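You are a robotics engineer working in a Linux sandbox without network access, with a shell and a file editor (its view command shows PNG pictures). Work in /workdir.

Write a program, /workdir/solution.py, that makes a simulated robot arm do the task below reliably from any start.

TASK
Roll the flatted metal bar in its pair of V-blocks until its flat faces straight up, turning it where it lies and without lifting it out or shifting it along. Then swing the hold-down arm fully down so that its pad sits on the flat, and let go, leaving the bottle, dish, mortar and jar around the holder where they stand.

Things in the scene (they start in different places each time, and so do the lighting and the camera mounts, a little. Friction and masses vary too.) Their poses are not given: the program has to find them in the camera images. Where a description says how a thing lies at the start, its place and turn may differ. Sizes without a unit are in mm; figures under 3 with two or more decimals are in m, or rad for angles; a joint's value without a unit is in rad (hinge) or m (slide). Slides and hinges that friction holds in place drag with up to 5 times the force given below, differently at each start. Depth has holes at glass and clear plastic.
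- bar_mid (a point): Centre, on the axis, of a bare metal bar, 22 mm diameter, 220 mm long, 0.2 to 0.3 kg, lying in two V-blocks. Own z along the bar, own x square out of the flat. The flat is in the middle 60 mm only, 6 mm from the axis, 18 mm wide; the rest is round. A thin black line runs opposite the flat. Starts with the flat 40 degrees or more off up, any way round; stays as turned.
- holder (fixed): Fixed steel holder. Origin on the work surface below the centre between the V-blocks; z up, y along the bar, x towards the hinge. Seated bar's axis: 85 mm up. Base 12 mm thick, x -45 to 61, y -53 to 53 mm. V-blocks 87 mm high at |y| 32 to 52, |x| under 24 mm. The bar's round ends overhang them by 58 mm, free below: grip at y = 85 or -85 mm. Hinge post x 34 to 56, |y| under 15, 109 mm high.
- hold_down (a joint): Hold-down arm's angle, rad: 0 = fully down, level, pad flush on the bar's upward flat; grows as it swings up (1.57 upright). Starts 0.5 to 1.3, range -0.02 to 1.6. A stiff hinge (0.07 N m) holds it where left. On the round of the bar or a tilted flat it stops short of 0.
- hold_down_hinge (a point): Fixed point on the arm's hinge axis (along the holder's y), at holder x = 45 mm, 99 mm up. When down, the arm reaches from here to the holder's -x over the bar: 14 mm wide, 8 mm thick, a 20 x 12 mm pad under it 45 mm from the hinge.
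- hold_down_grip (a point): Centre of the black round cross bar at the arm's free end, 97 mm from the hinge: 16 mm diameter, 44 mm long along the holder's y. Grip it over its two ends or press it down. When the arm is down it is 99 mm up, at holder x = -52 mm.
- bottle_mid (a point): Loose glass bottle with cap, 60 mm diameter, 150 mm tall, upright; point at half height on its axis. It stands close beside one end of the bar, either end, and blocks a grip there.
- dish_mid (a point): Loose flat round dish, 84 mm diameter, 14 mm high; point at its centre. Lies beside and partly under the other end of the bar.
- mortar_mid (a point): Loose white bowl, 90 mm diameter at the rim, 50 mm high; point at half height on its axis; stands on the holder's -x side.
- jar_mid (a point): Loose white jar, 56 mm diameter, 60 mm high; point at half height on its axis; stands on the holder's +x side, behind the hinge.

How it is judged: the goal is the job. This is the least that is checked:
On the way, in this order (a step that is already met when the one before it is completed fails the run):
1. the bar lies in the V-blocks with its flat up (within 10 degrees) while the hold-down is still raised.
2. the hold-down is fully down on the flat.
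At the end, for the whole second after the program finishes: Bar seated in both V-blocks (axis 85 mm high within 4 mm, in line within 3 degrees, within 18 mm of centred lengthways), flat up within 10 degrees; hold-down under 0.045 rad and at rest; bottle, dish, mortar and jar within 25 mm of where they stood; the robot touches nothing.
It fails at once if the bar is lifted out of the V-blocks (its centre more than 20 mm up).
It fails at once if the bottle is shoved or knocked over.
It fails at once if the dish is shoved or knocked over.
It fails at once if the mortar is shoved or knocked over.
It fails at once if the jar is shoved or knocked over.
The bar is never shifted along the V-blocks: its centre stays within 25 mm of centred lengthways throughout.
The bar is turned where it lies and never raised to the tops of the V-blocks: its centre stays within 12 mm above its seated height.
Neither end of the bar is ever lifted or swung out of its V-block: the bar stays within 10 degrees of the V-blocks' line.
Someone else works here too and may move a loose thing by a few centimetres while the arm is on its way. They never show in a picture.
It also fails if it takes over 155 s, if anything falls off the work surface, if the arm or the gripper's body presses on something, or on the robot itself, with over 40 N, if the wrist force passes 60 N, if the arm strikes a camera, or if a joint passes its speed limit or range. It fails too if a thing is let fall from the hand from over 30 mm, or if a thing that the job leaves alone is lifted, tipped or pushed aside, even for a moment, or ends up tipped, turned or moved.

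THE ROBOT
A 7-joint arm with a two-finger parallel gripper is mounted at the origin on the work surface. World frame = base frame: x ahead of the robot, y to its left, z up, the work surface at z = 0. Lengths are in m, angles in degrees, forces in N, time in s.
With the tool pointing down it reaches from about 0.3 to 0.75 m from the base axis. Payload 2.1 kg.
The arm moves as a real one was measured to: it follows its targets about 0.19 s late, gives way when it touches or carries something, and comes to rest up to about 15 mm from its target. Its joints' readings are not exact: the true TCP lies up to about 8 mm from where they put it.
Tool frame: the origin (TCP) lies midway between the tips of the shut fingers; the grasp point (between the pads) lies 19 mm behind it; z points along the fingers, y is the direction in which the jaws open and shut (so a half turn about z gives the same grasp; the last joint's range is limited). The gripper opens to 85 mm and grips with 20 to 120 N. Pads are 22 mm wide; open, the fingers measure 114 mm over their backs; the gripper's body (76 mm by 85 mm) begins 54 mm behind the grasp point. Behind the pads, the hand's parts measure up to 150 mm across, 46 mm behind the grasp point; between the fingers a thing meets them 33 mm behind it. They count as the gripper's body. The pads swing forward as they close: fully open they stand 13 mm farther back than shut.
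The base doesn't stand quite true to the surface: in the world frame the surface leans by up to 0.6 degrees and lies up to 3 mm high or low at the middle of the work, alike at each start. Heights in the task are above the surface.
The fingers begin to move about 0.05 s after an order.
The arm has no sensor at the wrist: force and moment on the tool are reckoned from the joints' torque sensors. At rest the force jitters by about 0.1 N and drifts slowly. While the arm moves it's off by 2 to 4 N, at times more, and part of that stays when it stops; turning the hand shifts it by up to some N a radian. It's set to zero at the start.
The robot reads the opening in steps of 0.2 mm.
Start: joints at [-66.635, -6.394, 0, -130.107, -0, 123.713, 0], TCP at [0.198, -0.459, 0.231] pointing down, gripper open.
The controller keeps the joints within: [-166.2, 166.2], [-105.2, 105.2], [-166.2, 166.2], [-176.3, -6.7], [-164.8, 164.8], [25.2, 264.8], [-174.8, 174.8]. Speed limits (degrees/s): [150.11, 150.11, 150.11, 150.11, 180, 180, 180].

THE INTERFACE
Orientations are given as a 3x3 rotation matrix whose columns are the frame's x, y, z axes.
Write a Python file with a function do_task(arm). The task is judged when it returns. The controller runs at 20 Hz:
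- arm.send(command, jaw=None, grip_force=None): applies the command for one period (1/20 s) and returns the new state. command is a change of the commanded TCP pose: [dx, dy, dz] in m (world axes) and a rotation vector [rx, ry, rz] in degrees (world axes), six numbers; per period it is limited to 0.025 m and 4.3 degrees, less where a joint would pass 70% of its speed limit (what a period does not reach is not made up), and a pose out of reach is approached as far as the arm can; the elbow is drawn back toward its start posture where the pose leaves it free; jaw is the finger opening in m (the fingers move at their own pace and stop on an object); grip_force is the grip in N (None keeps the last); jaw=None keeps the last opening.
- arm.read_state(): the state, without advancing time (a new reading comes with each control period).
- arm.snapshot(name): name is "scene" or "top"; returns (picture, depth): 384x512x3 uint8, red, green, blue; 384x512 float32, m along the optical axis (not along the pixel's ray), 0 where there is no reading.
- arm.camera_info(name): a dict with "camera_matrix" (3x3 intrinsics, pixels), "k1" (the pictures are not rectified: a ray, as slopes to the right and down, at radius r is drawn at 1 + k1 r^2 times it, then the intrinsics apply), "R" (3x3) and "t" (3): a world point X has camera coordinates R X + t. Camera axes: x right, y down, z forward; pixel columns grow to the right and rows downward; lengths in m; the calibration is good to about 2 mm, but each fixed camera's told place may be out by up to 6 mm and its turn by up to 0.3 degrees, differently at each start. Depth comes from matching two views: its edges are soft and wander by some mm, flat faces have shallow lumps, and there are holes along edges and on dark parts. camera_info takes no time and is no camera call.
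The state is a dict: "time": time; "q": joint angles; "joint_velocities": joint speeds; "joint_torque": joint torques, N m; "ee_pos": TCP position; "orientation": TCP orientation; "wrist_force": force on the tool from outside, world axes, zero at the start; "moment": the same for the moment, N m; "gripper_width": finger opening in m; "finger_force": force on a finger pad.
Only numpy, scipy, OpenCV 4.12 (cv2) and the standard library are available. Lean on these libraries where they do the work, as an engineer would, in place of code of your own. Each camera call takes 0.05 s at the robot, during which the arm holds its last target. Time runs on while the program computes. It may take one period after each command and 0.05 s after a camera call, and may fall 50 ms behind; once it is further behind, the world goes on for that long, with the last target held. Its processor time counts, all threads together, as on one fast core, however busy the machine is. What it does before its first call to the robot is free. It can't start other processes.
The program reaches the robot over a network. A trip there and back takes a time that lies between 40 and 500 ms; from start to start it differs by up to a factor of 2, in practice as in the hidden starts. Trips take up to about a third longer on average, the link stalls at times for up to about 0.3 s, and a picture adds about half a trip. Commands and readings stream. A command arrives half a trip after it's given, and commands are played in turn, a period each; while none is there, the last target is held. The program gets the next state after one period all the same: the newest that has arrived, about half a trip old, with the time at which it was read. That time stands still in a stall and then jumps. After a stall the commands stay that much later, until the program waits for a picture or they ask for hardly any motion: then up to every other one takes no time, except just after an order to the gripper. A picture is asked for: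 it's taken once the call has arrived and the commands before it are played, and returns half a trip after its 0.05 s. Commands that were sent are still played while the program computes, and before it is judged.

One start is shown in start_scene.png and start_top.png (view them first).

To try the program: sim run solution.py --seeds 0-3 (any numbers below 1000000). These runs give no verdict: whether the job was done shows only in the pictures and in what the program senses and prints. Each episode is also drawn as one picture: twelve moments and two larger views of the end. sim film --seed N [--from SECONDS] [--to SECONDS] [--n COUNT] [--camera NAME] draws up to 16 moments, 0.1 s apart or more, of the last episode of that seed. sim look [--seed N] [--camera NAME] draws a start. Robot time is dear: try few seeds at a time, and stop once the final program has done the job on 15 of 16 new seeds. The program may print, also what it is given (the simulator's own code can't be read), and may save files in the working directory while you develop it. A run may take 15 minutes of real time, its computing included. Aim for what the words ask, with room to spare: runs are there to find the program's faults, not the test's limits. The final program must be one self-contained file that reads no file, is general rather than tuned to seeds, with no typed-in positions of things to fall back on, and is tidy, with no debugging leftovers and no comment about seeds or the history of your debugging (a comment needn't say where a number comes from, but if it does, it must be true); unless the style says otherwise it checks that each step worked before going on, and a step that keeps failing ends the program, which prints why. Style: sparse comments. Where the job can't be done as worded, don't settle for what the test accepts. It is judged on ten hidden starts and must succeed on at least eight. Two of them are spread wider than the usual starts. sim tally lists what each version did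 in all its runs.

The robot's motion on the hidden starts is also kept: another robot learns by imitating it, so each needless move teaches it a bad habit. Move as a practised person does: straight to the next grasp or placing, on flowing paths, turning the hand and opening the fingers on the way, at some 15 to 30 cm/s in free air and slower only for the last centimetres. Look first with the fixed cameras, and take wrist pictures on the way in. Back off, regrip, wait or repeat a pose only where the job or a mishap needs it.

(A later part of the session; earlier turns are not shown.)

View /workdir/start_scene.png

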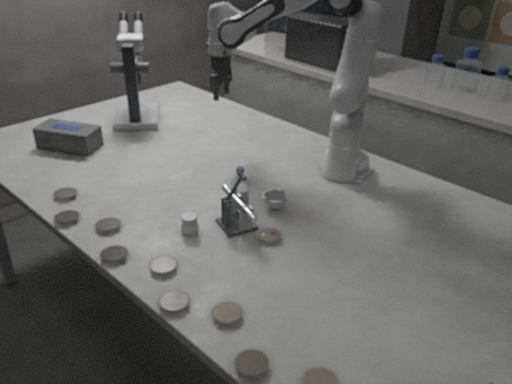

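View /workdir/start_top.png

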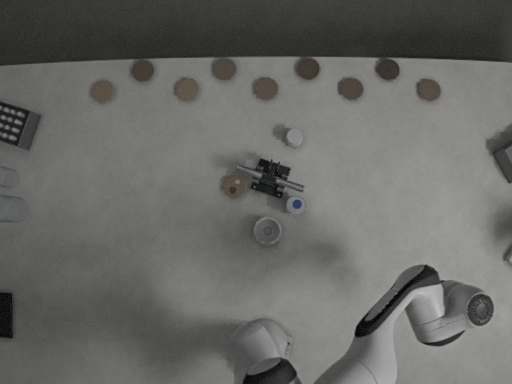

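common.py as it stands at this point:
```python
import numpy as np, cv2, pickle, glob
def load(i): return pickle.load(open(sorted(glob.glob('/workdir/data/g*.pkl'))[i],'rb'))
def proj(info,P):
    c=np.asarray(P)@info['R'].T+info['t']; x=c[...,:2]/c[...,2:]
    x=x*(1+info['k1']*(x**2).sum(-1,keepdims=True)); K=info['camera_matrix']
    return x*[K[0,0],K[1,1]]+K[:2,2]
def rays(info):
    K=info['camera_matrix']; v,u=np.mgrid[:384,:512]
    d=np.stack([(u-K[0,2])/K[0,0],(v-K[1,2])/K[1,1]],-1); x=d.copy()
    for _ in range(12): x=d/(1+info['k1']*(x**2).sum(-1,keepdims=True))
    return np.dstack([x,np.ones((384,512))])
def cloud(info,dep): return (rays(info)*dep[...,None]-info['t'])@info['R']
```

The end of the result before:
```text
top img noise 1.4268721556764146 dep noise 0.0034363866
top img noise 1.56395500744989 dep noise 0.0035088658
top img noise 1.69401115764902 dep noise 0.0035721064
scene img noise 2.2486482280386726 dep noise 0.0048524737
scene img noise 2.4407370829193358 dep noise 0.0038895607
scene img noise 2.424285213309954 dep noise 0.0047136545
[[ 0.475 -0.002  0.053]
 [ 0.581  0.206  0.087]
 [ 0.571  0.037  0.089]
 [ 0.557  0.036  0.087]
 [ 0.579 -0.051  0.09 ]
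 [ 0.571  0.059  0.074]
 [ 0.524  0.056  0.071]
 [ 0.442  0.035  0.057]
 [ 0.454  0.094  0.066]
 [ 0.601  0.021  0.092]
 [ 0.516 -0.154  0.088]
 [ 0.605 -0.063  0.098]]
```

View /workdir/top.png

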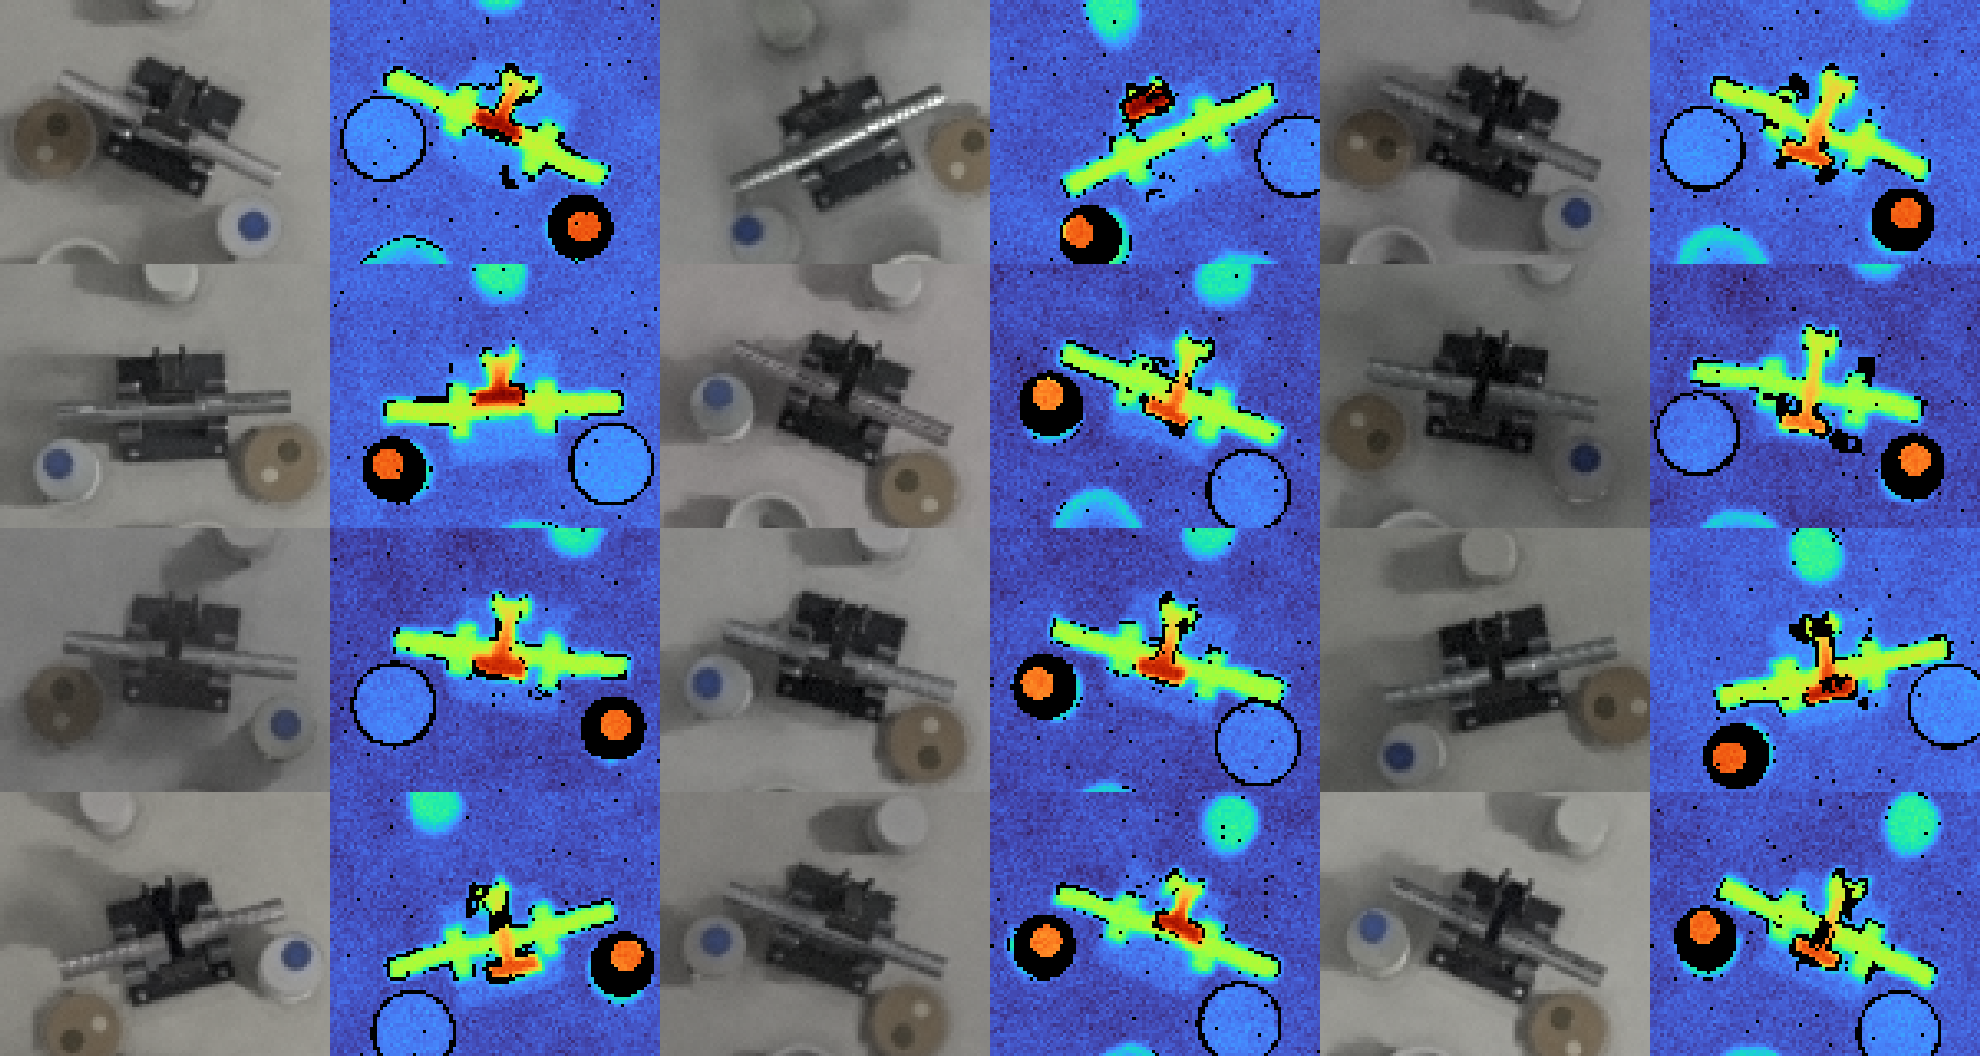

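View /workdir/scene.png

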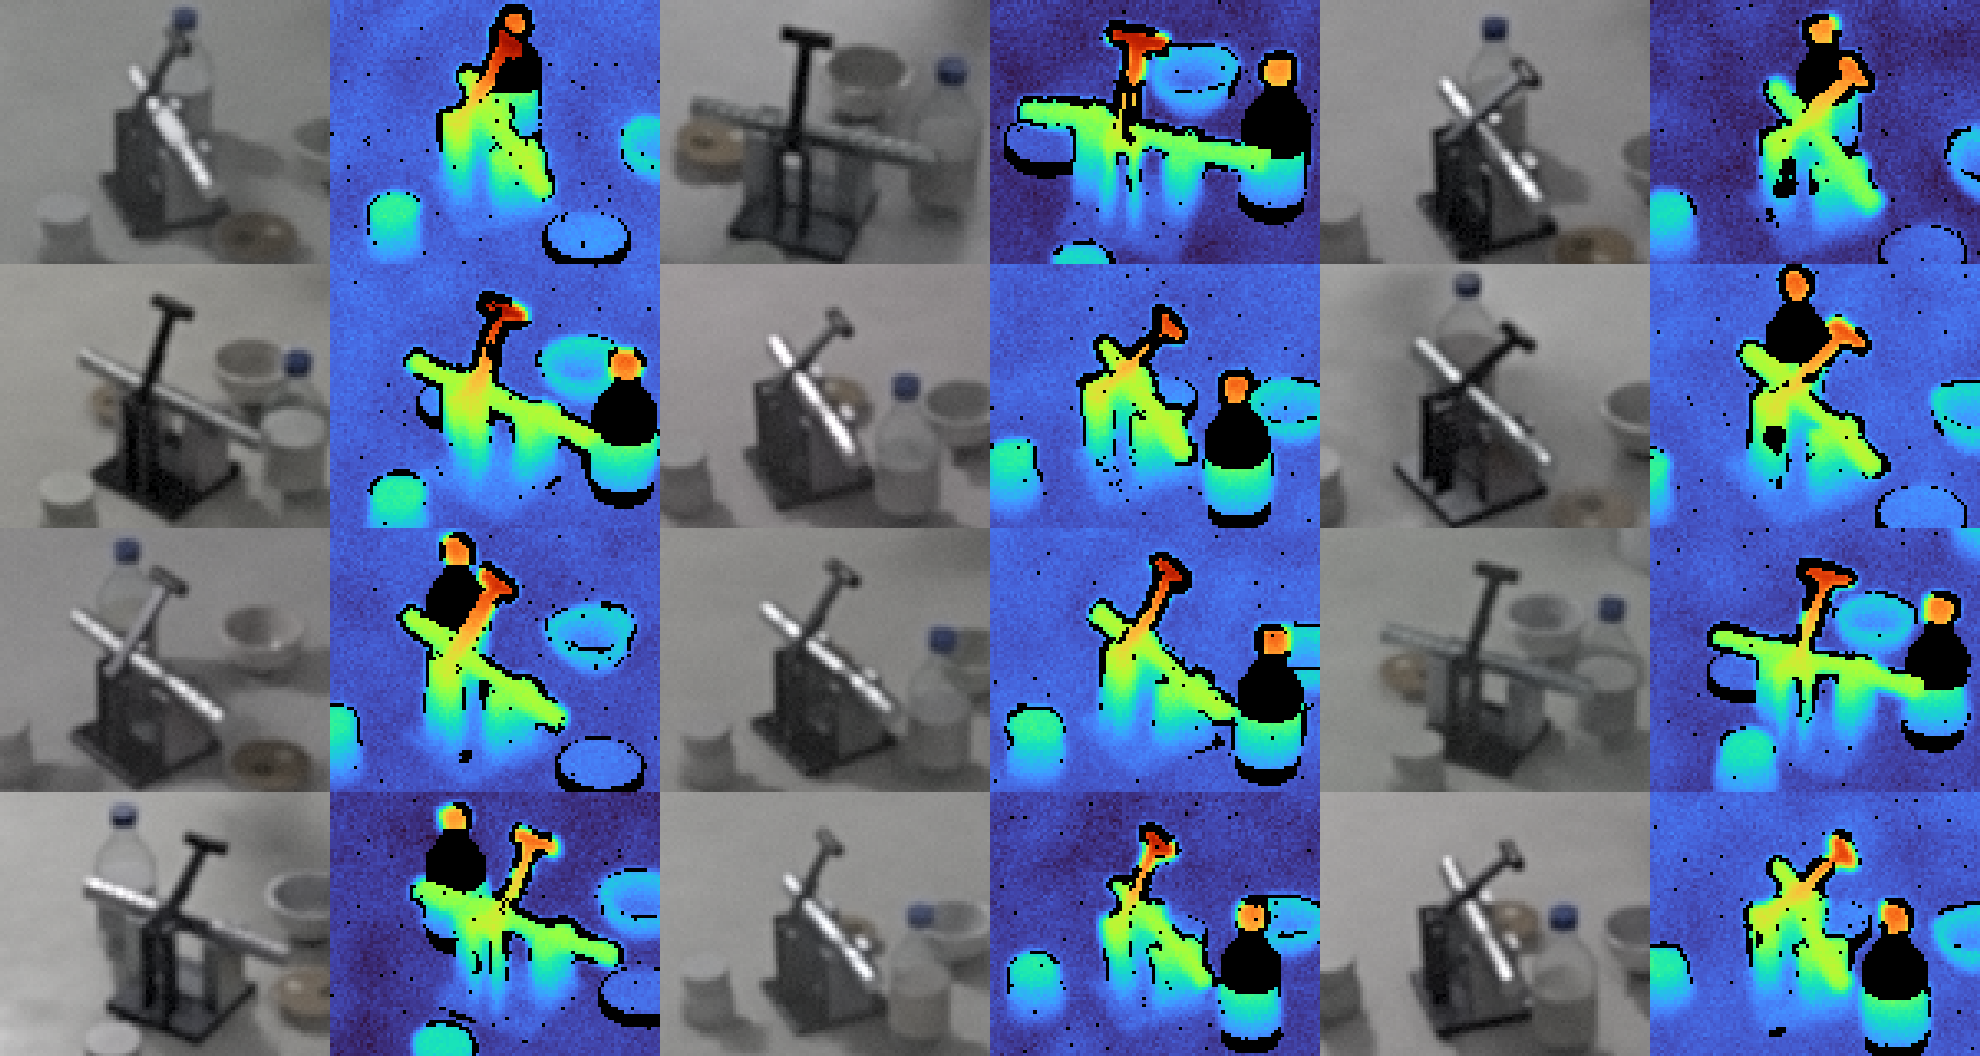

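```bash
cd /workdir; cat > v3.py <<'E'
from common import *
C=np.load('C.npy'); T=[]; poses=[]
for i in range(12):
    d=load(i); info=d['top_info']; dep=d['top'][0][1]; P=cloud(info,dep)
    r=np.hypot(*(P[...,:2]-C[i,:2]).transpose(2,0,1))
    tab=(dep>0)&(r<.3)&(abs(P[...,2])<.015); A=np.c_[P[tab][:,:2]-C[i,:2],np.ones(tab.sum())]; pl=np.linalg.lstsq(A,P[tab][:,2],rcond=None)[0]
    h=P[...,2]-pl[2]
    m=(dep>0)&(r<.16)&(h>.075)&(h<.105); Q=P[m][:,:2]
    k=np.ones(len(Q),bool)
    for it in range(8):
        c=Q[k].mean(0); a=np.linalg.svd(Q[k]-c,full_matrices=False)[2][0]; a*=np.sign(a[1]); n=np.array([a[1],-a[0]])
        s=(Q-c)@a; t=(Q-c)@n; k=(abs(t)<(.02 if it>2 else .04))&(abs(s)>.06)&(abs(s)<.13)
    c=c+a*(np.percentile(s[k],2)+np.percentile(s[k],98))/2
    print(i,c.round(4),np.degrees(np.arctan2(n[1],n[0])).round(1),pl.round(4),np.median(h[m][k]).round(4), np.percentile(s[k],98)-np.percentile(s[k],2))
    poses.append([*c,pl[2],np.arctan2(n[1],n[0])])
    row=[]
    for cam in ('top','scene'):
        inf=d[cam+'_info']; im=np.mean([s[0] for s in d[cam]],0).astype(np.float32)[...,::-1]
        c3=np.r_[c,pl[2]+.085]; a3=np.r_[a,0]; e=-inf['R'].T@inf['t']-c3; e-=a3*(e@a3); e/=np.linalg.norm(e); w=np.cross(a3,e)
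        X=c3+np.arange(.125,-.125,-.0003)[None,:,None]*a3+np.arange(.022,-.022,-.0003)[:,None,None]*w
        uv=proj(inf,X).astype(np.float32); o=cv2.remap(im,uv[...,0],uv[...,1],cv2.INTER_CUBIC)
        row.append(np.clip(o*(140/np.median(im)),0,255).astype(np.uint8))
    T.append(np.hstack(row))
cv2.imwrite('z.png',np.vstack(T)); np.save('poses.npy',poses)
E
python3 v3.py
```

View /workdir/z.png

```text
0 [ 0.4816 -0.0006] -26.0 [-0.0057 -0.0018  0.0048] 0.0883 0.21104361864297083
1 [0.5745 0.1929] 23.1 [-0.0025  0.0011  0.0024] 0.0913 0.20400025881273579
2 [0.5775 0.0344] -21.0 [-0.0009 -0.0035  0.0048] 0.0904 0.20682752539597649
3 [0.547  0.0303] 3.9 [-0.0032 -0.0063  0.0046] 0.0923 0.21208399182155502
4 [ 0.5831 -0.0599] -20.8 [-0.004  -0.0042 -0.0012] 0.0907 0.21023315579574525
5 [0.5807 0.0702] -11.1 [-0.0015 -0.0014 -0.0027] 0.0892 0.20507897205674885
6 [0.5335 0.0466] -6.3 [-0.0035 -0.0086 -0.0015] 0.0919 0.21081686862912052
7 [0.4439 0.0281] -13.9 [-0.0018 -0.005  -0.0021] 0.0909 0.2136610826046963
8 [0.4467 0.0813] 14.0 [-0.0041 -0.0037  0.0052] 0.0909 0.20954742085299916
9 [0.588  0.0179] 13.3 [-0.0025 -0.0024  0.0007] 0.0899 0.20986684756062396
10 [ 0.5103 -0.1626] -18.6 [-0.0063 -0.0012 -0.0013] 0.09 0.2120238983774738
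11 [ 0.6007 -0.068 ] -24.1 [-0.0076 -0.0027  0.001 ] 0.0909 0.21161233689938852
```

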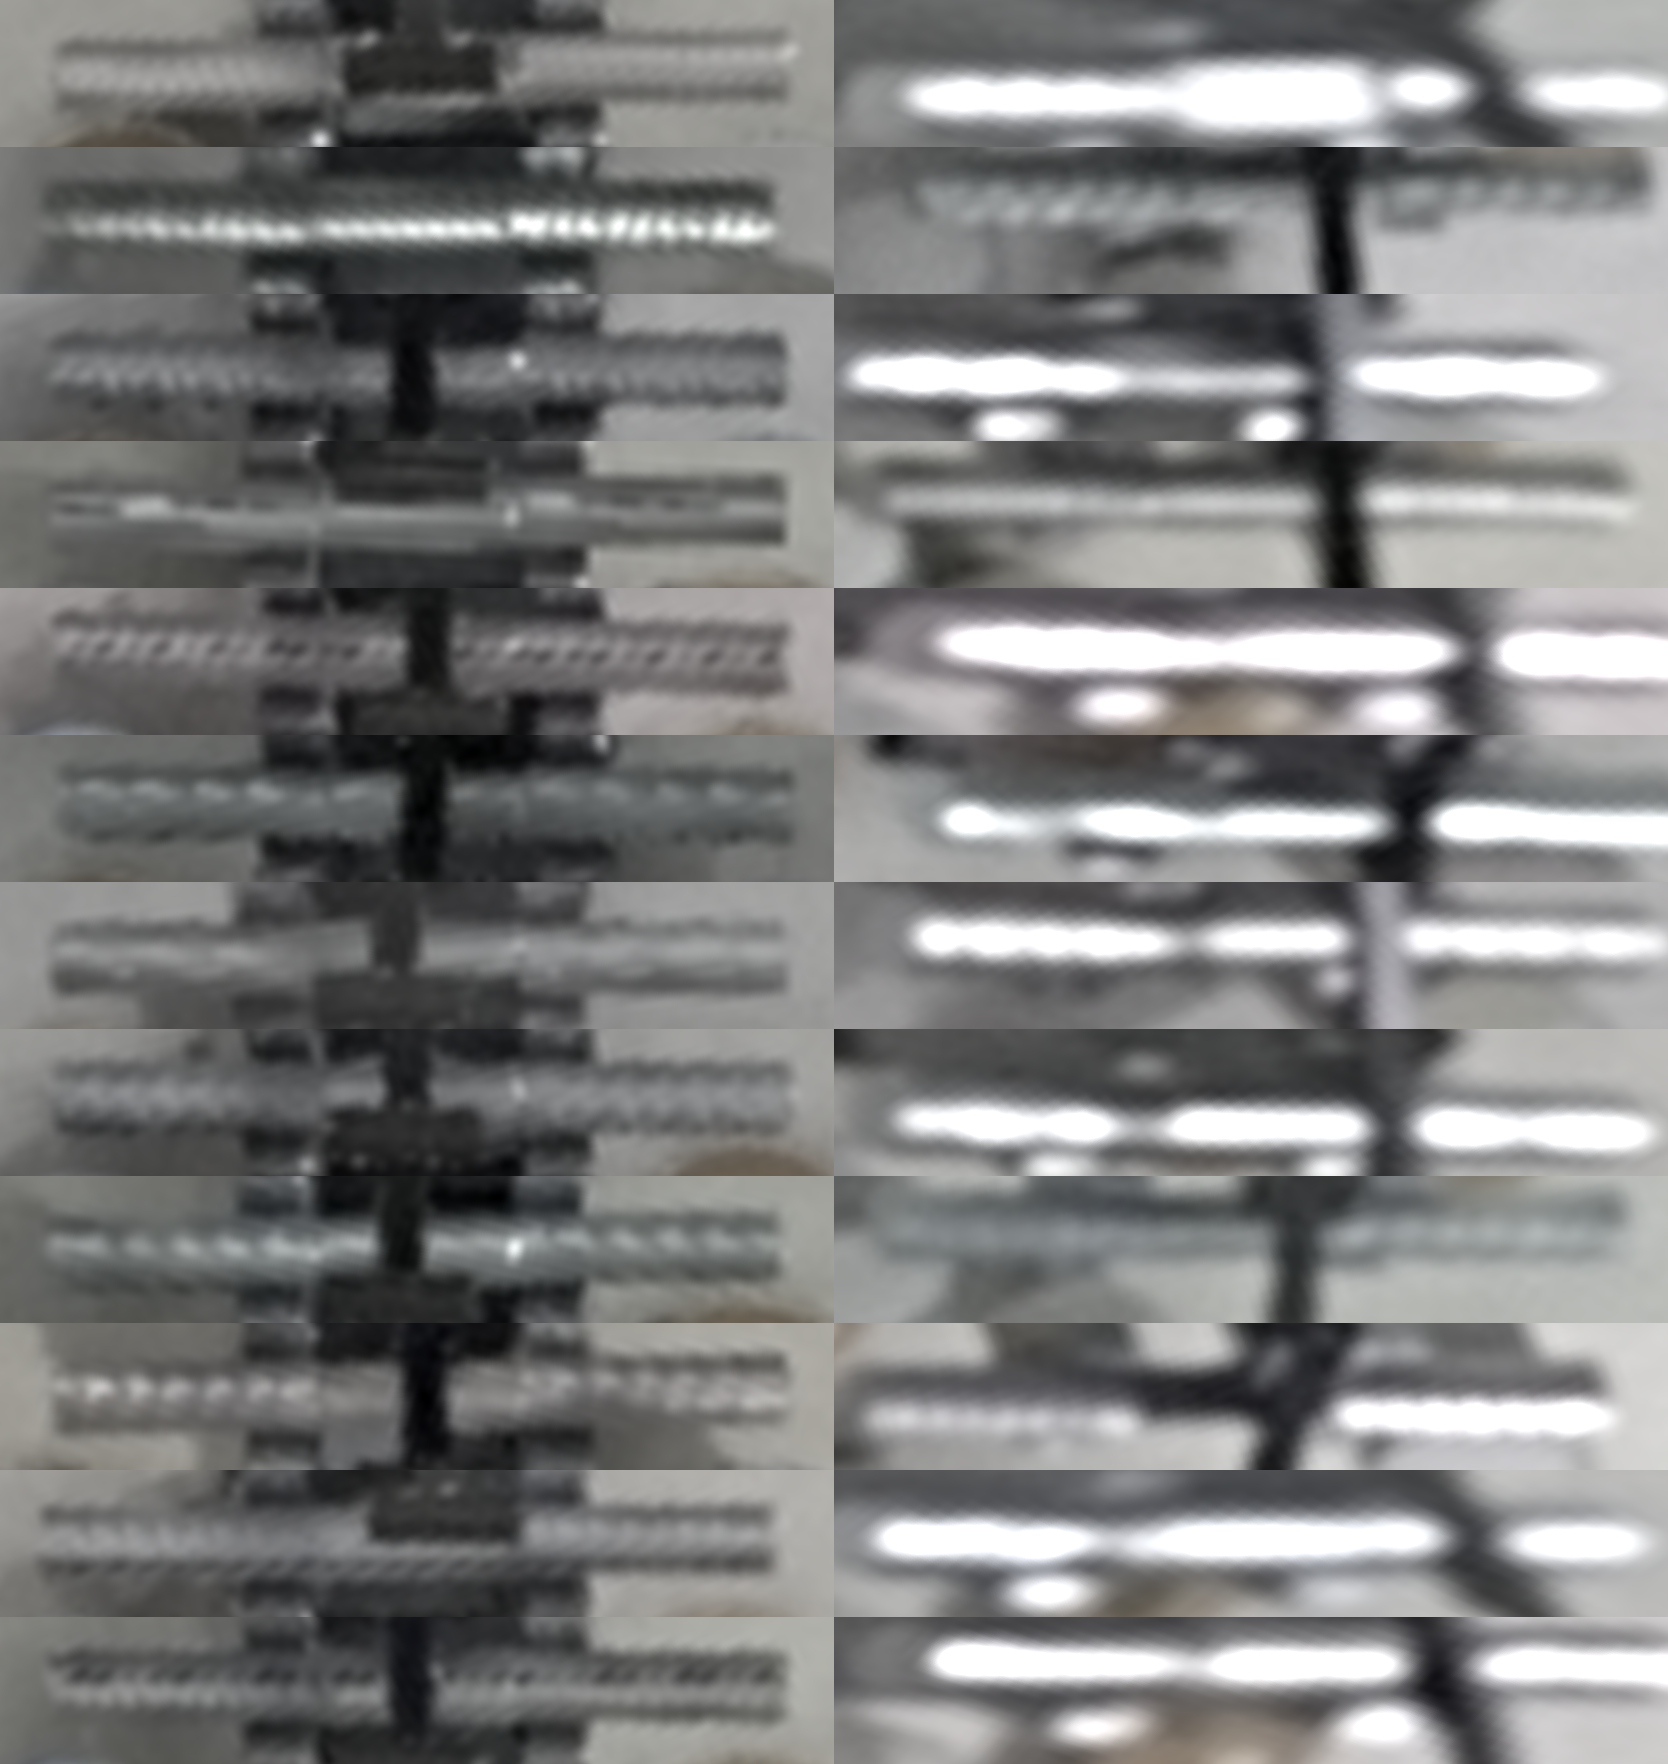

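```bash
cd /workdir; cat > kin.py <<'E'
import numpy as np
from scipy.spatial.transform import Rotation as Rot
A=[0,0,0,.0825,-.0825,0,.088]; D=[.333,0,.316,0,.384,0,0]; AL=np.radians([0,-90,90,90,-90,90,90])
LO=np.radians([-166.2,-105.2,-166.2,-176.3,-164.8,25.2,-174.8]);HI=np.radians([166.2,105.2,166.2,-6.7,164.8,264.8,174.8])
Q0=np.radians([-66.635,-6.394,0,-130.107,0,123.713,0])
def frames(q):
    T=np.eye(4);F=[]
    for a,d,al,t in zip(A,D,AL,q):
        ca,sa,c,s=np.cos(al),np.sin(al),np.cos(t),np.sin(t)
        T=T@np.array([[c,-s,0,a],[s*ca,c*ca,-sa,-sa*d],[s*sa,c*sa,ca,ca*d],[0,0,0,1]]);F.append(T)
    return F
F=frames(Q0)[-1]
TOOL=np.eye(4); TOOL[2,3]=F[2,3]-.231
def fk(q): return frames(q)[-1]@TOOL
def jac(q):
    F=frames(q);T=F[-1]@TOOL
    return T,np.array([np.r_[np.cross(f[:3,2],T[:3,3]-f[:3,3]),f[:3,2]] for f in F]).T
def ik(q,p,R,n=3,k=.05):
    for _ in range(n):
        T,J=jac(q); e=np.r_[p-T[:3,3],Rot.from_matrix(R@T[:3,:3].T).as_rotvec()]
        Ji=J.T@np.linalg.inv(J@J.T+1e-4*np.eye(6))
        q=np.clip(q+Ji@e+(np.eye(7)-Ji@J)@(Q0-q)*k,LO,HI)
    T=fk(q); return q,np.linalg.norm(p-T[:3,3])+.1*Rot.from_matrix(R@T[:3,:3].T).magnitude()
if __name__=='__main__':
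  print(F.round(4),TOOL[2,3])
  np.set_printoptions(suppress=True,linewidth=200)
  def pose(c,yaw,end,beta,roll,flip):
    H=Rot.from_euler('z',yaw,degrees=True).as_matrix(); b=np.radians(beta)
    z=np.array([0,-end*np.cos(b),-np.sin(b)]); y=np.array([flip,0,0.]); R=H@Rot.from_euler('y',roll,degrees=True).as_matrix()@np.c_[np.cross(y,z),y,z]
    return np.r_[c,.085]+H@[0,end*.09,0]+R[:,2]*.019,R
  for beta in (10,20,30,45,60):
   for end in (1,-1):
    for flip in (1,-1):
      res=[];qs=[];zs=[]
      for c,yaw in [((x,y),w) for x in (.43,.62) for y in (-.18,.2) for w in (-28,28)]+[((.53,0),0)]:
        q=Q0.copy();T=fk(q);p,R=pose(c,yaw,end,beta,0,flip); rv=Rot.from_matrix(R@T[:3,:3].T).as_rotvec()
        for s in np.linspace(0,1,40): q,e=ik(q,T[:3,3]*(1-s)+p*s+[0,0,.2*np.sin(np.pi*s)],Rot.from_rotvec(rv*s).as_matrix()@T[:3,:3])
        r=[]
        for sg in (-1,1):
          qq=q.copy();ok=0
          for roll in range(0,80,3):
            qq,e=ik(qq,*pose(c,yaw,end,beta,sg*roll,flip))
            if e>.002 or min((qq-LO).min(),(HI-qq).min())<.03:break
            ok=roll; zs.append(min(f[2,3] for f in frames(qq)[3:]));qs.append(qq)
          r.append(sg*ok)
        res.append(tuple(r))
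      print(beta,end,flip,res,np.round(min(zs or [0]),3), np.degrees(q).round())
E
python3 kin.py
```

```text
[[ 0.3966 -0.918  -0.      0.1983]
 [-0.918  -0.3966  0.     -0.459 ]
 [ 0.      0.     -1.      0.5117]
 [ 0.      0.      0.      1.    ]] 0.2807150379000518
10 1 1 [(-78, 78), (0, 0), (0, 0), (0, 0), (0, 0), (-24, 78), (0, 0), (0, 0), (-78, 78)] 0.027 [ 21.  53.  17. -92. -65.  71. -26.]
10 1 -1 [(-12, 78), (-75, 78), (0, 0), (-36, 78), (0, 0), (-6, 78), (0, 0), (0, 6), (-9, 78)] 0.094 [-89. -97. 107. -97.  17. 100. 104.]
10 -1 1 [(-30, 78), (0, 0), (0, 0), (0, 0), (-51, 78), (0, 0), (-6, 78), (0, 0), (-54, 78)] 0.094 [ -64.   58.   35.  -95.   33.   94. -138.]
10 -1 -1 [(-78, 78), (0, 0), (-78, 78), (-78, 78), (-78, 78), (0, 0), (-78, 78), (0, 0), (-78, 78)] 0.094 [-52.  53.  21. -94.  43.  89.  36.]
20 1 1 [(-78, 78), (0, 0), (0, 0), (0, 0), (0, 0), (-15, 78), (0, 0), (0, 0), (-78, 78)] 0.048 [ 14.  47.  22. -98. -64.  78. -26.]
20 1 -1 [(-39, 78), (-78, 78), (0, 0), (-57, 78), (0, 0), (-78, 78), (0, 0), (-21, 54), (-36, 78)] 0.031 [ -88.  -90.  107. -102.   20.  106.  103.]
20 -1 1 [(-24, 78), (0, 0), (0, 78), (0, 0), (-66, 78), (0, 0), (-9, 78), (0, 0), (-60, 78)] 0.104 [ -61.   50.   34. -101.   32.  101. -138.]
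20 -1 -1 [(-78, 78), (-78, 0), (-78, 78), (-78, 78), (-78, 78), (0, 0), (-78, 78), (0, 0), (-78, 78)] 0.104 [ -50.   46.   21. -100.   41.   96.   37.]
30 1 1 [(-78, 78), (0, 0), (-78, 15), (0, 0), (-78, 6), (-18, 66), (0, 0), (0, 0), (-78, 78)] 0.094 [   7.   41.   26. -103.  -62.   87.  -26.]
30 1 -1 [(-57, 78), (-78, 78), (-30, 12), (-66, 78), (-36, 6), (-78, 78), (0, 0), (-45, 54), (-54, 75)] 0.055 [ -89.  -82.  108. -107.   23.  111.  100.]
30 -1 1 [(-21, 78), (0, 0), (-6, 78), (0, 0), (-66, 60), (0, 0), (-12, 78), (0, 0), (-72, 78)] 0.112 [ -58.   42.   32. -107.   31.  108. -137.]
30 -1 -1 [(-78, 78), (-78, 24), (-78, 78), (-78, 78), (-78, 60), (0, 0), (-78, 78), (-78, 6), (-78, 78)] 0.112 [ -48.   39.   20. -106.   39.  104.   38.]
45 1 1 [(-78, 78), (-18, 33), (-78, 39), (0, 0), (-78, 15), (0, 0), (0, 0), (0, 0), (-78, 66)] 0.124 [  -4.   34.   32. -111.  -57.  101.  -30.]
45 1 -1 [(-69, 78), (-12, 78), (-51, 36), (-72, 78), (-33, 15), (-78, 78), (0, 0), (-63, 42), (-66, 66)] 0.066 [ -90.  -70.  108. -114.   27.  120.   96.]
45 -1 1 [(-21, 78), (0, 0), (-12, 78), (0, 0), (-69, 45), (0, 0), (-18, 78), (0, 0), (-69, 66)] 0.108 [ -53.   32.   30. -114.   28.  119. -134.]
45 -1 -1 [(-78, 78), (-78, 42), (-45, 78), (-78, 78), (-78, 45), (0, 0), (-57, 78), (-78, 15), (-78, 66)] 0.123 [ -44.   30.   20. -114.   34.  117.   43.]
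60 1 1 [(-78, 75), (0, 0), (-78, 57), (0, 0), (-78, 21), (0, 0), (0, 0), (0, 0), (-78, 60)] 0.132 [ -14.   27.   35. -118.  -50.  117.  -36.]
60 1 -1 [(-18, 75), (-12, 78), (-63, 54), (-78, 78), (-33, 21), (-27, 78), (0, 0), (-45, 36), (-75, 60)] 0.054 [ -93.  -56.  110. -120.   31.  127.   90.]
60 -1 1 [(-21, 78), (0, 0), (-15, 78), (0, 0), (-78, 39), (0, 0), (-69, 78), (0, 0), (-75, 60)] 0.047 [ -48.   25.   29. -121.   22.  130. -126.]
60 -1 -1 [(-78, 78), (-78, 57), (-27, 78), (-78, 75), (-78, 39), (0, 0), (-66, 78), (-78, 21), (-78, 60)] 0.11 [ -40.   23.   21. -121.   26.  129.   51.]
```

```bash
cd /workdir; cat > k2.py <<'E'
from kin import *
import sys
np.set_printoptions(suppress=True,linewidth=200)
def pose(c,yaw,end,beta,roll,flip):
    H=Rot.from_euler('z',yaw,degrees=True).as_matrix(); b=np.radians(beta)
    z=np.array([0,-end*np.cos(b),-np.sin(b)]); y=np.array([flip,0,0.]); R=H@Rot.from_euler('y',roll,degrees=True).as_matrix()@np.c_[np.cross(y,z),y,z]
    return np.r_[c,.085]+H@[0,end*.09,0]+R[:,2]*.019,R
for k in (.0,.02):
  for beta in (30,45,60,75,90):
   for end in (1,-1):
    for flip in (1,-1):
      res=[];qs=[];zs=[]
      for c,yaw in [((x,y),w) for x in (.44,.61) for y in (-.16,.19) for w in (-25,25)]+[((.53,0),0)]:
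        q=Q0.copy();T=fk(q);p,R=pose(c,yaw,end,beta,0,flip); 
        R9=pose(c,yaw,end,90,0,flip)[1]; a=Rot.from_matrix(R9@T[:3,:3].T).as_rotvec()[2]
        if a<-.5: a+=2*np.pi
        if a>np.radians(200): a-=2*np.pi
        tl=Rot.from_matrix(R9.T@R).as_rotvec()
        for s in np.linspace(0,1,30): q,e=ik(q,T[:3,3]*(1-s)+p*s+[0,0,.1*np.sin(np.pi*s)],Rot.from_rotvec([0,0,a*s]).as_matrix()@T[:3,:3]@Rot.from_rotvec(tl*s*s).as_matrix(),2,k)
        r=[]
        for sg in (-1,1):
          qq=q.copy();ok=0
          for roll in range(0,80,3):
            qq,e=ik(qq,*pose(c,yaw,end,beta,sg*roll,flip),2,k)
            if e>.002 or min((qq-LO).min(),(HI-qq).min())<.03:break
            ok=roll; zs.append(min(f[2,3] for f in frames(qq)[3:]));qs.append(qq)
          r.append(sg*ok)
        res.append('%3d %2d|'%tuple(r))
      print(k,beta,'%2d %2d'%(end,flip),' '.join(res),np.round(min(zs or [0]),3), np.degrees(q).round())
E
python3 k2.py
```

```text
0.0 30  1  1 -78 78| -78 78| -78 18| -78 78| -78 15| -78 78|   0  0| -78 51| -78 78| 0.112 [   2.   44.   34. -103.  -65.   83.  -25.]
0.0 30  1 -1 -45 78| -78 78| -54 18| -63 78| -27 15| -48 78|   0  0| -72 51| -63 78| 0.098 [ -98.  -62.  121. -108.   -2.  115.  117.]
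0.0 30 -1  1 -12 78| -18 30| -12 78| -15 78| -27 63|   0  0| -18 78| -33 18| -21 78| 0.112 [ -27.   38.   -3. -105.   51.   96. -149.]
0.0 30 -1 -1 -78 78| -78 30| -78 78| -78 78| -78 63|   0  0| -78 78| -78 18| -78 78| 0.112 [ -50.   40.   22. -106.   38.  105.   39.]
0.0 45  1  1 -78 78| -66 78| -78 39| -78 78| -78 21| -75 78|   0  0| -78 42| -78 66| 0.123 [  -6.   35.   35. -111.  -59.  100.  -29.]
0.0 45  1 -1 -12 78| -24 78| -57 39| -72 78| -24 21| -24 78|   0  0| -75 42| -63 66| 0.123 [-102.  -48.  123. -116.   -2.  124.  115.]
0.0 45 -1  1 -18 78| -15 45| -12 78| -18 78| -27 48|   0  0| -18 78| -33 21| -21 66| 0.123 [ -27.   29.    2. -113.   42.  112. -142.]
0.0 45 -1 -1 -78 78| -78 45| -78 78| -78 78| -78 48|   0  0| -78 78| -78 21| -78 66| 0.123 [ -47.   31.   24. -114.   32.  118.   44.]
0.0 60  1  1 -78 75| -33 78| -78 54| -78 78| -78 24| -45 78|   0  0| -78 39| -78 60| 0.132 [ -13.   27.   35. -118.  -50.  117.  -37.]
0.0 60  1 -1 -15 75| -21 78| -60 54| -78 78| -27 24| -27 78|   0  0| -78 39| -72 60| 0.091 [-108.  -36.  126. -122.    0.  133.  111.]
0.0 60 -1  1 -21 78| -15 57| -15 78| -21 75| -30 42| -36  3| -21 78| -36 24| -24 60| 0.132 [ -28.   22.    9. -120.   32.  127. -132.]
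0.0 60 -1 -1 -78 78| -78 57| -30 78| -78 75| -78 42| -78  3| -66 78| -78 24| -78 60| 0.118 [ -45.   24.   26. -121.   23.  130.   53.]
0.0 75  1  1 -78 72| -21 78| -78 69| -78 72| -78 30| -24 69| -78 15| -78 36| -78 57| 0.138 [ -18.   21.   32. -125.  -36.  133.  -49.]
0.0 75  1 -1 -21 72| -27 78| -63 69| -78 72| -27 30| -24 69| -15 15| -30 36| -24 57| 0.069 [ -37.   29.   53. -123.  -49.  126.  138.]
0.0 75 -1  1 -21 78| -18 72| -15 78| -24 72| -78 39| -39 18| -78 72| -78 27| -27 57| 0.066 [ -30.   18.   16. -126.   15.  139. -116.]
0.0 75 -1 -1 -78 78| -78 72| -15 78| -78 72| -78 39| -78 18| -78 72| -78 27| -75 57| 0.084 [ -43.   20.   29. -127.    8.  140.   68.]
0.0 90  1  1 -78 78| -15 78| -78 78| -57 75| -78 33| -75 57| -78 30| -78 36| -27 60| 0.076 [ -19.   17.   28. -130.  -14.  144.  -71.]
0.0 90  1 -1 -21 78| -78 78| -75 78| -24 75| -30 33| -78 57| -15 30| -30 36| -24 60| 0.112 [ -36.   22.   45. -129.  -25.  142.  117.]
0.0 90 -1  1 -66 78| -18 78| -78 78| -78 72| -78 39| -60 33| -78 57| -78 30| -69 60| 0.055 [ -31.   16.   21. -130.  -10.  145.  -93.]
0.0 90 -1 -1 -63 78| -78 78| -78 78| -66 72| -78 39| -78 33| -18 57| -78 30| -69 60| 0.054 [ -41.   18.   31. -130.  -16.  144.   91.]
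0.02 30  1  1 -78 78| -78 78| -78 18| -78 78| -78 15| -78 78|   0  0| -78 51| -78 78| 0.112 [   4.   43.   31. -103.  -64.   85.  -25.]
0.02 30  1 -1 -66 78| -78 78| -48 18| -63 78| -30 15| -78 78|   0  0| -51 51| -60 78| 0.059 [ -94.  -68.  116. -108.    6.  115.  112.]
0.02 30 -1  1 -15 78| -30 30| -78 78| -21 78| -30 63|   0  0| -15 78| -45 18| -24 78| 0.106 [ -35.   38.    6. -105.   46.   99. -146.]
0.02 30 -1 -1 -78 78| -78 30| -78 78| -78 78| -78 63|   0  0| -78 78| -78 18| -78 78| 0.112 [ -49.   40.   22. -106.   38.  105.   39.]
0.02 45  1  1 -78 78| -66 78| -78 39| -78 78| -78 21| -72 78|   0  0| -78 42| -78 66| 0.123 [  -5.   34.   34. -111.  -58.  100.  -29.]
0.02 45  1 -1 -72 78| -30 78| -60 36| -72 78| -27 21| -24 78|   0  0| -66 42| -69 66| 0.123 [ -97.  -54.  117. -116.    8.  124.  109.]
0.02 45 -1  1 -18 78| -24 45| -12 78| -21 78| -30 48|   0  0| -18 78| -48 21| -24 66| 0.123 [ -34.   29.    9. -113.   39.  114. -141.]
0.02 45 -1 -1 -78 78| -78 45| -78 78| -78 78| -78 48|   0  0| -78 78| -78 21| -78 66| 0.123 [ -46.   31.   23. -114.   33.  117.   44.]
0.02 60  1  1 -78 75| -33 78| -78 54| -78 78| -78 24| -45 78|   0  0| -78 39| -78 60| 0.132 [ -13.   27.   35. -118.  -50.  117.  -37.]
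0.02 60  1 -1 -18 75| -21 78| -66 51| -75 78| -27 24| -27 78|   0  0| -78 39| -75 60| 0.056 [-103.  -41.  121. -122.    9.  133.  105.]
0.02 60 -1  1 -21 78| -21 57| -15 78| -21 75| -78 42| -45  3| -66 78| -75 24| -27 60| 0.086 [ -33.   23.   14. -121.   29.  128. -131.]
0.02 60 -1 -1 -78 78| -78 57| -30 78| -78 75| -78 42| -78  3| -66 78| -78 24| -78 60| 0.118 [ -43.   24.   25. -121.   24.  130.   53.]
0.02 75  1  1 -78 72| -18 78| -78 69| -78 72| -78 30| -24 69| -78 15| -78 36| -78 57| 0.138 [ -18.   21.   33. -125.  -36.  133.  -49.]
0.02 75  1 -1 -21 72| -27 78| -69 69| -78 72| -30 30| -24 69| -21 15| -30 36| -24 57| 0.077 [ -32.   26.   47. -124.  -45.  128.  136.]
0.02 75 -1  1 -21 78| -21 72| -15 78| -24 72| -78 39| -57 18| -78 72| -78 27| -78 57| 0.055 [ -34.   19.   20. -126.   13.  139. -115.]
0.02 75 -1 -1 -78 78| -78 72| -15 78| -33 72| -78 39| -78 18| -72 72| -78 27| -36 57| 0.079 [ -41.   19.   26. -127.    9.  140.   68.]
0.02 90  1  1 -78 78| -15 78| -78 78| -57 75| -78 33| -78 57| -78 30| -30 36| -63 60| 0.062 [ -20.   18.   29. -130.  -15.  144.  -70.]
0.02 90  1 -1 -21 78| -78 78| -72 78| -24 75| -78 33| -78 57| -21 30| -78 36| -24 60| 0.054 [ -32.   21.   41. -129.  -22.  143.  115.]
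0.02 90 -1  1 -60 78| -21 78| -78 78| -66 72| -78 39| -75 33| -78 57| -78 30| -69 60| 0.054 [ -33.   17.   23. -130.  -11.  145.  -92.]
0.02 90 -1 -1 -63 78| -78 78| -78 78| -75 72| -75 39| -78 33| -21 57| -78 30| -72 60| 0.068 [ -38.   18.   28. -130.  -14.  144.   90.]
```

```bash
cd /workdir; cat >> common.py <<'E'
def barcoords(info,c3,a3):
    """per pixel: along-bar s, signed miss distance t (+ toward holder +x), view angle"""
    o=-info['R'].T@info['t']; r=rays(info)@info['R']; w=np.cross(a3,r); w/=np.linalg.norm(w,axis=-1,keepdims=True)
    t=-((o-c3)*w).sum(-1); rp=r-(r@a3)[...,None]*a3; lam=((c3-o)*rp).sum(-1)/(rp*rp).sum(-1)
    return (o-c3)@a3+lam*(r@a3),t
def scatter(x,y,c,xr,yr,size=(460,300),label=''):
    im=np.full((size[1],size[0],3),255,np.uint8)
    for g in np.arange(np.ceil(xr[0]/5)*5,xr[1],5): u=int((g-xr[0])/(xr[1]-xr[0])*size[0]); cv2.line(im,(u,0),(u,size[1]),(220,220,220) if g else (150,150,150))
    for a,b,k in zip(x,y,c): cv2.circle(im,(int((a-xr[0])/(xr[1]-xr[0])*size[0]),int(size[1]-(b-yr[0])/(yr[1]-yr[0])*size[1])),1,k,-1)
    cv2.putText(im,label,(5,15),0,.5,(0,0,0)); cv2.rectangle(im,(0,0),(size[0]-1,size[1]-1),(0,0,0)); return im
def tile(T,n):
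    T=T+[np.zeros_like(T[0])]*(-len(T)%n); return np.vstack([np.hstack(T[i:i+n]) for i in range(0,len(T),n)])
E
cat > v4.py <<'E'
from common import *
Ps=np.load('poses.npy');T=[]
for i in range(12):
    d=load(i); p=Ps[i]; im=np.mean([s[0] for s in d['top']],0).mean(2)
    s,t=barcoords(d['top_info'],np.r_[p[:2],p[2]+.085],np.array([-np.sin(p[3]),np.cos(p[3]),0]))
    m=(abs(t)<.018)&(abs(s)<.103)&((abs(s)>.06)|((abs(s)<.027)&(abs(s)>.011)))
    col=[(255,0,0) if x>.05 else (0,0,255) if x<-.05 else (0,160,0) for x in s[m]]
    T.append(scatter(t[m]*1e3,im[m],col,(-18,18),(0,200),(480,400),str(i)))
cv2.imwrite('z.png',tile(T,4))
E
python3 v4.py
```

View /workdir/z.png

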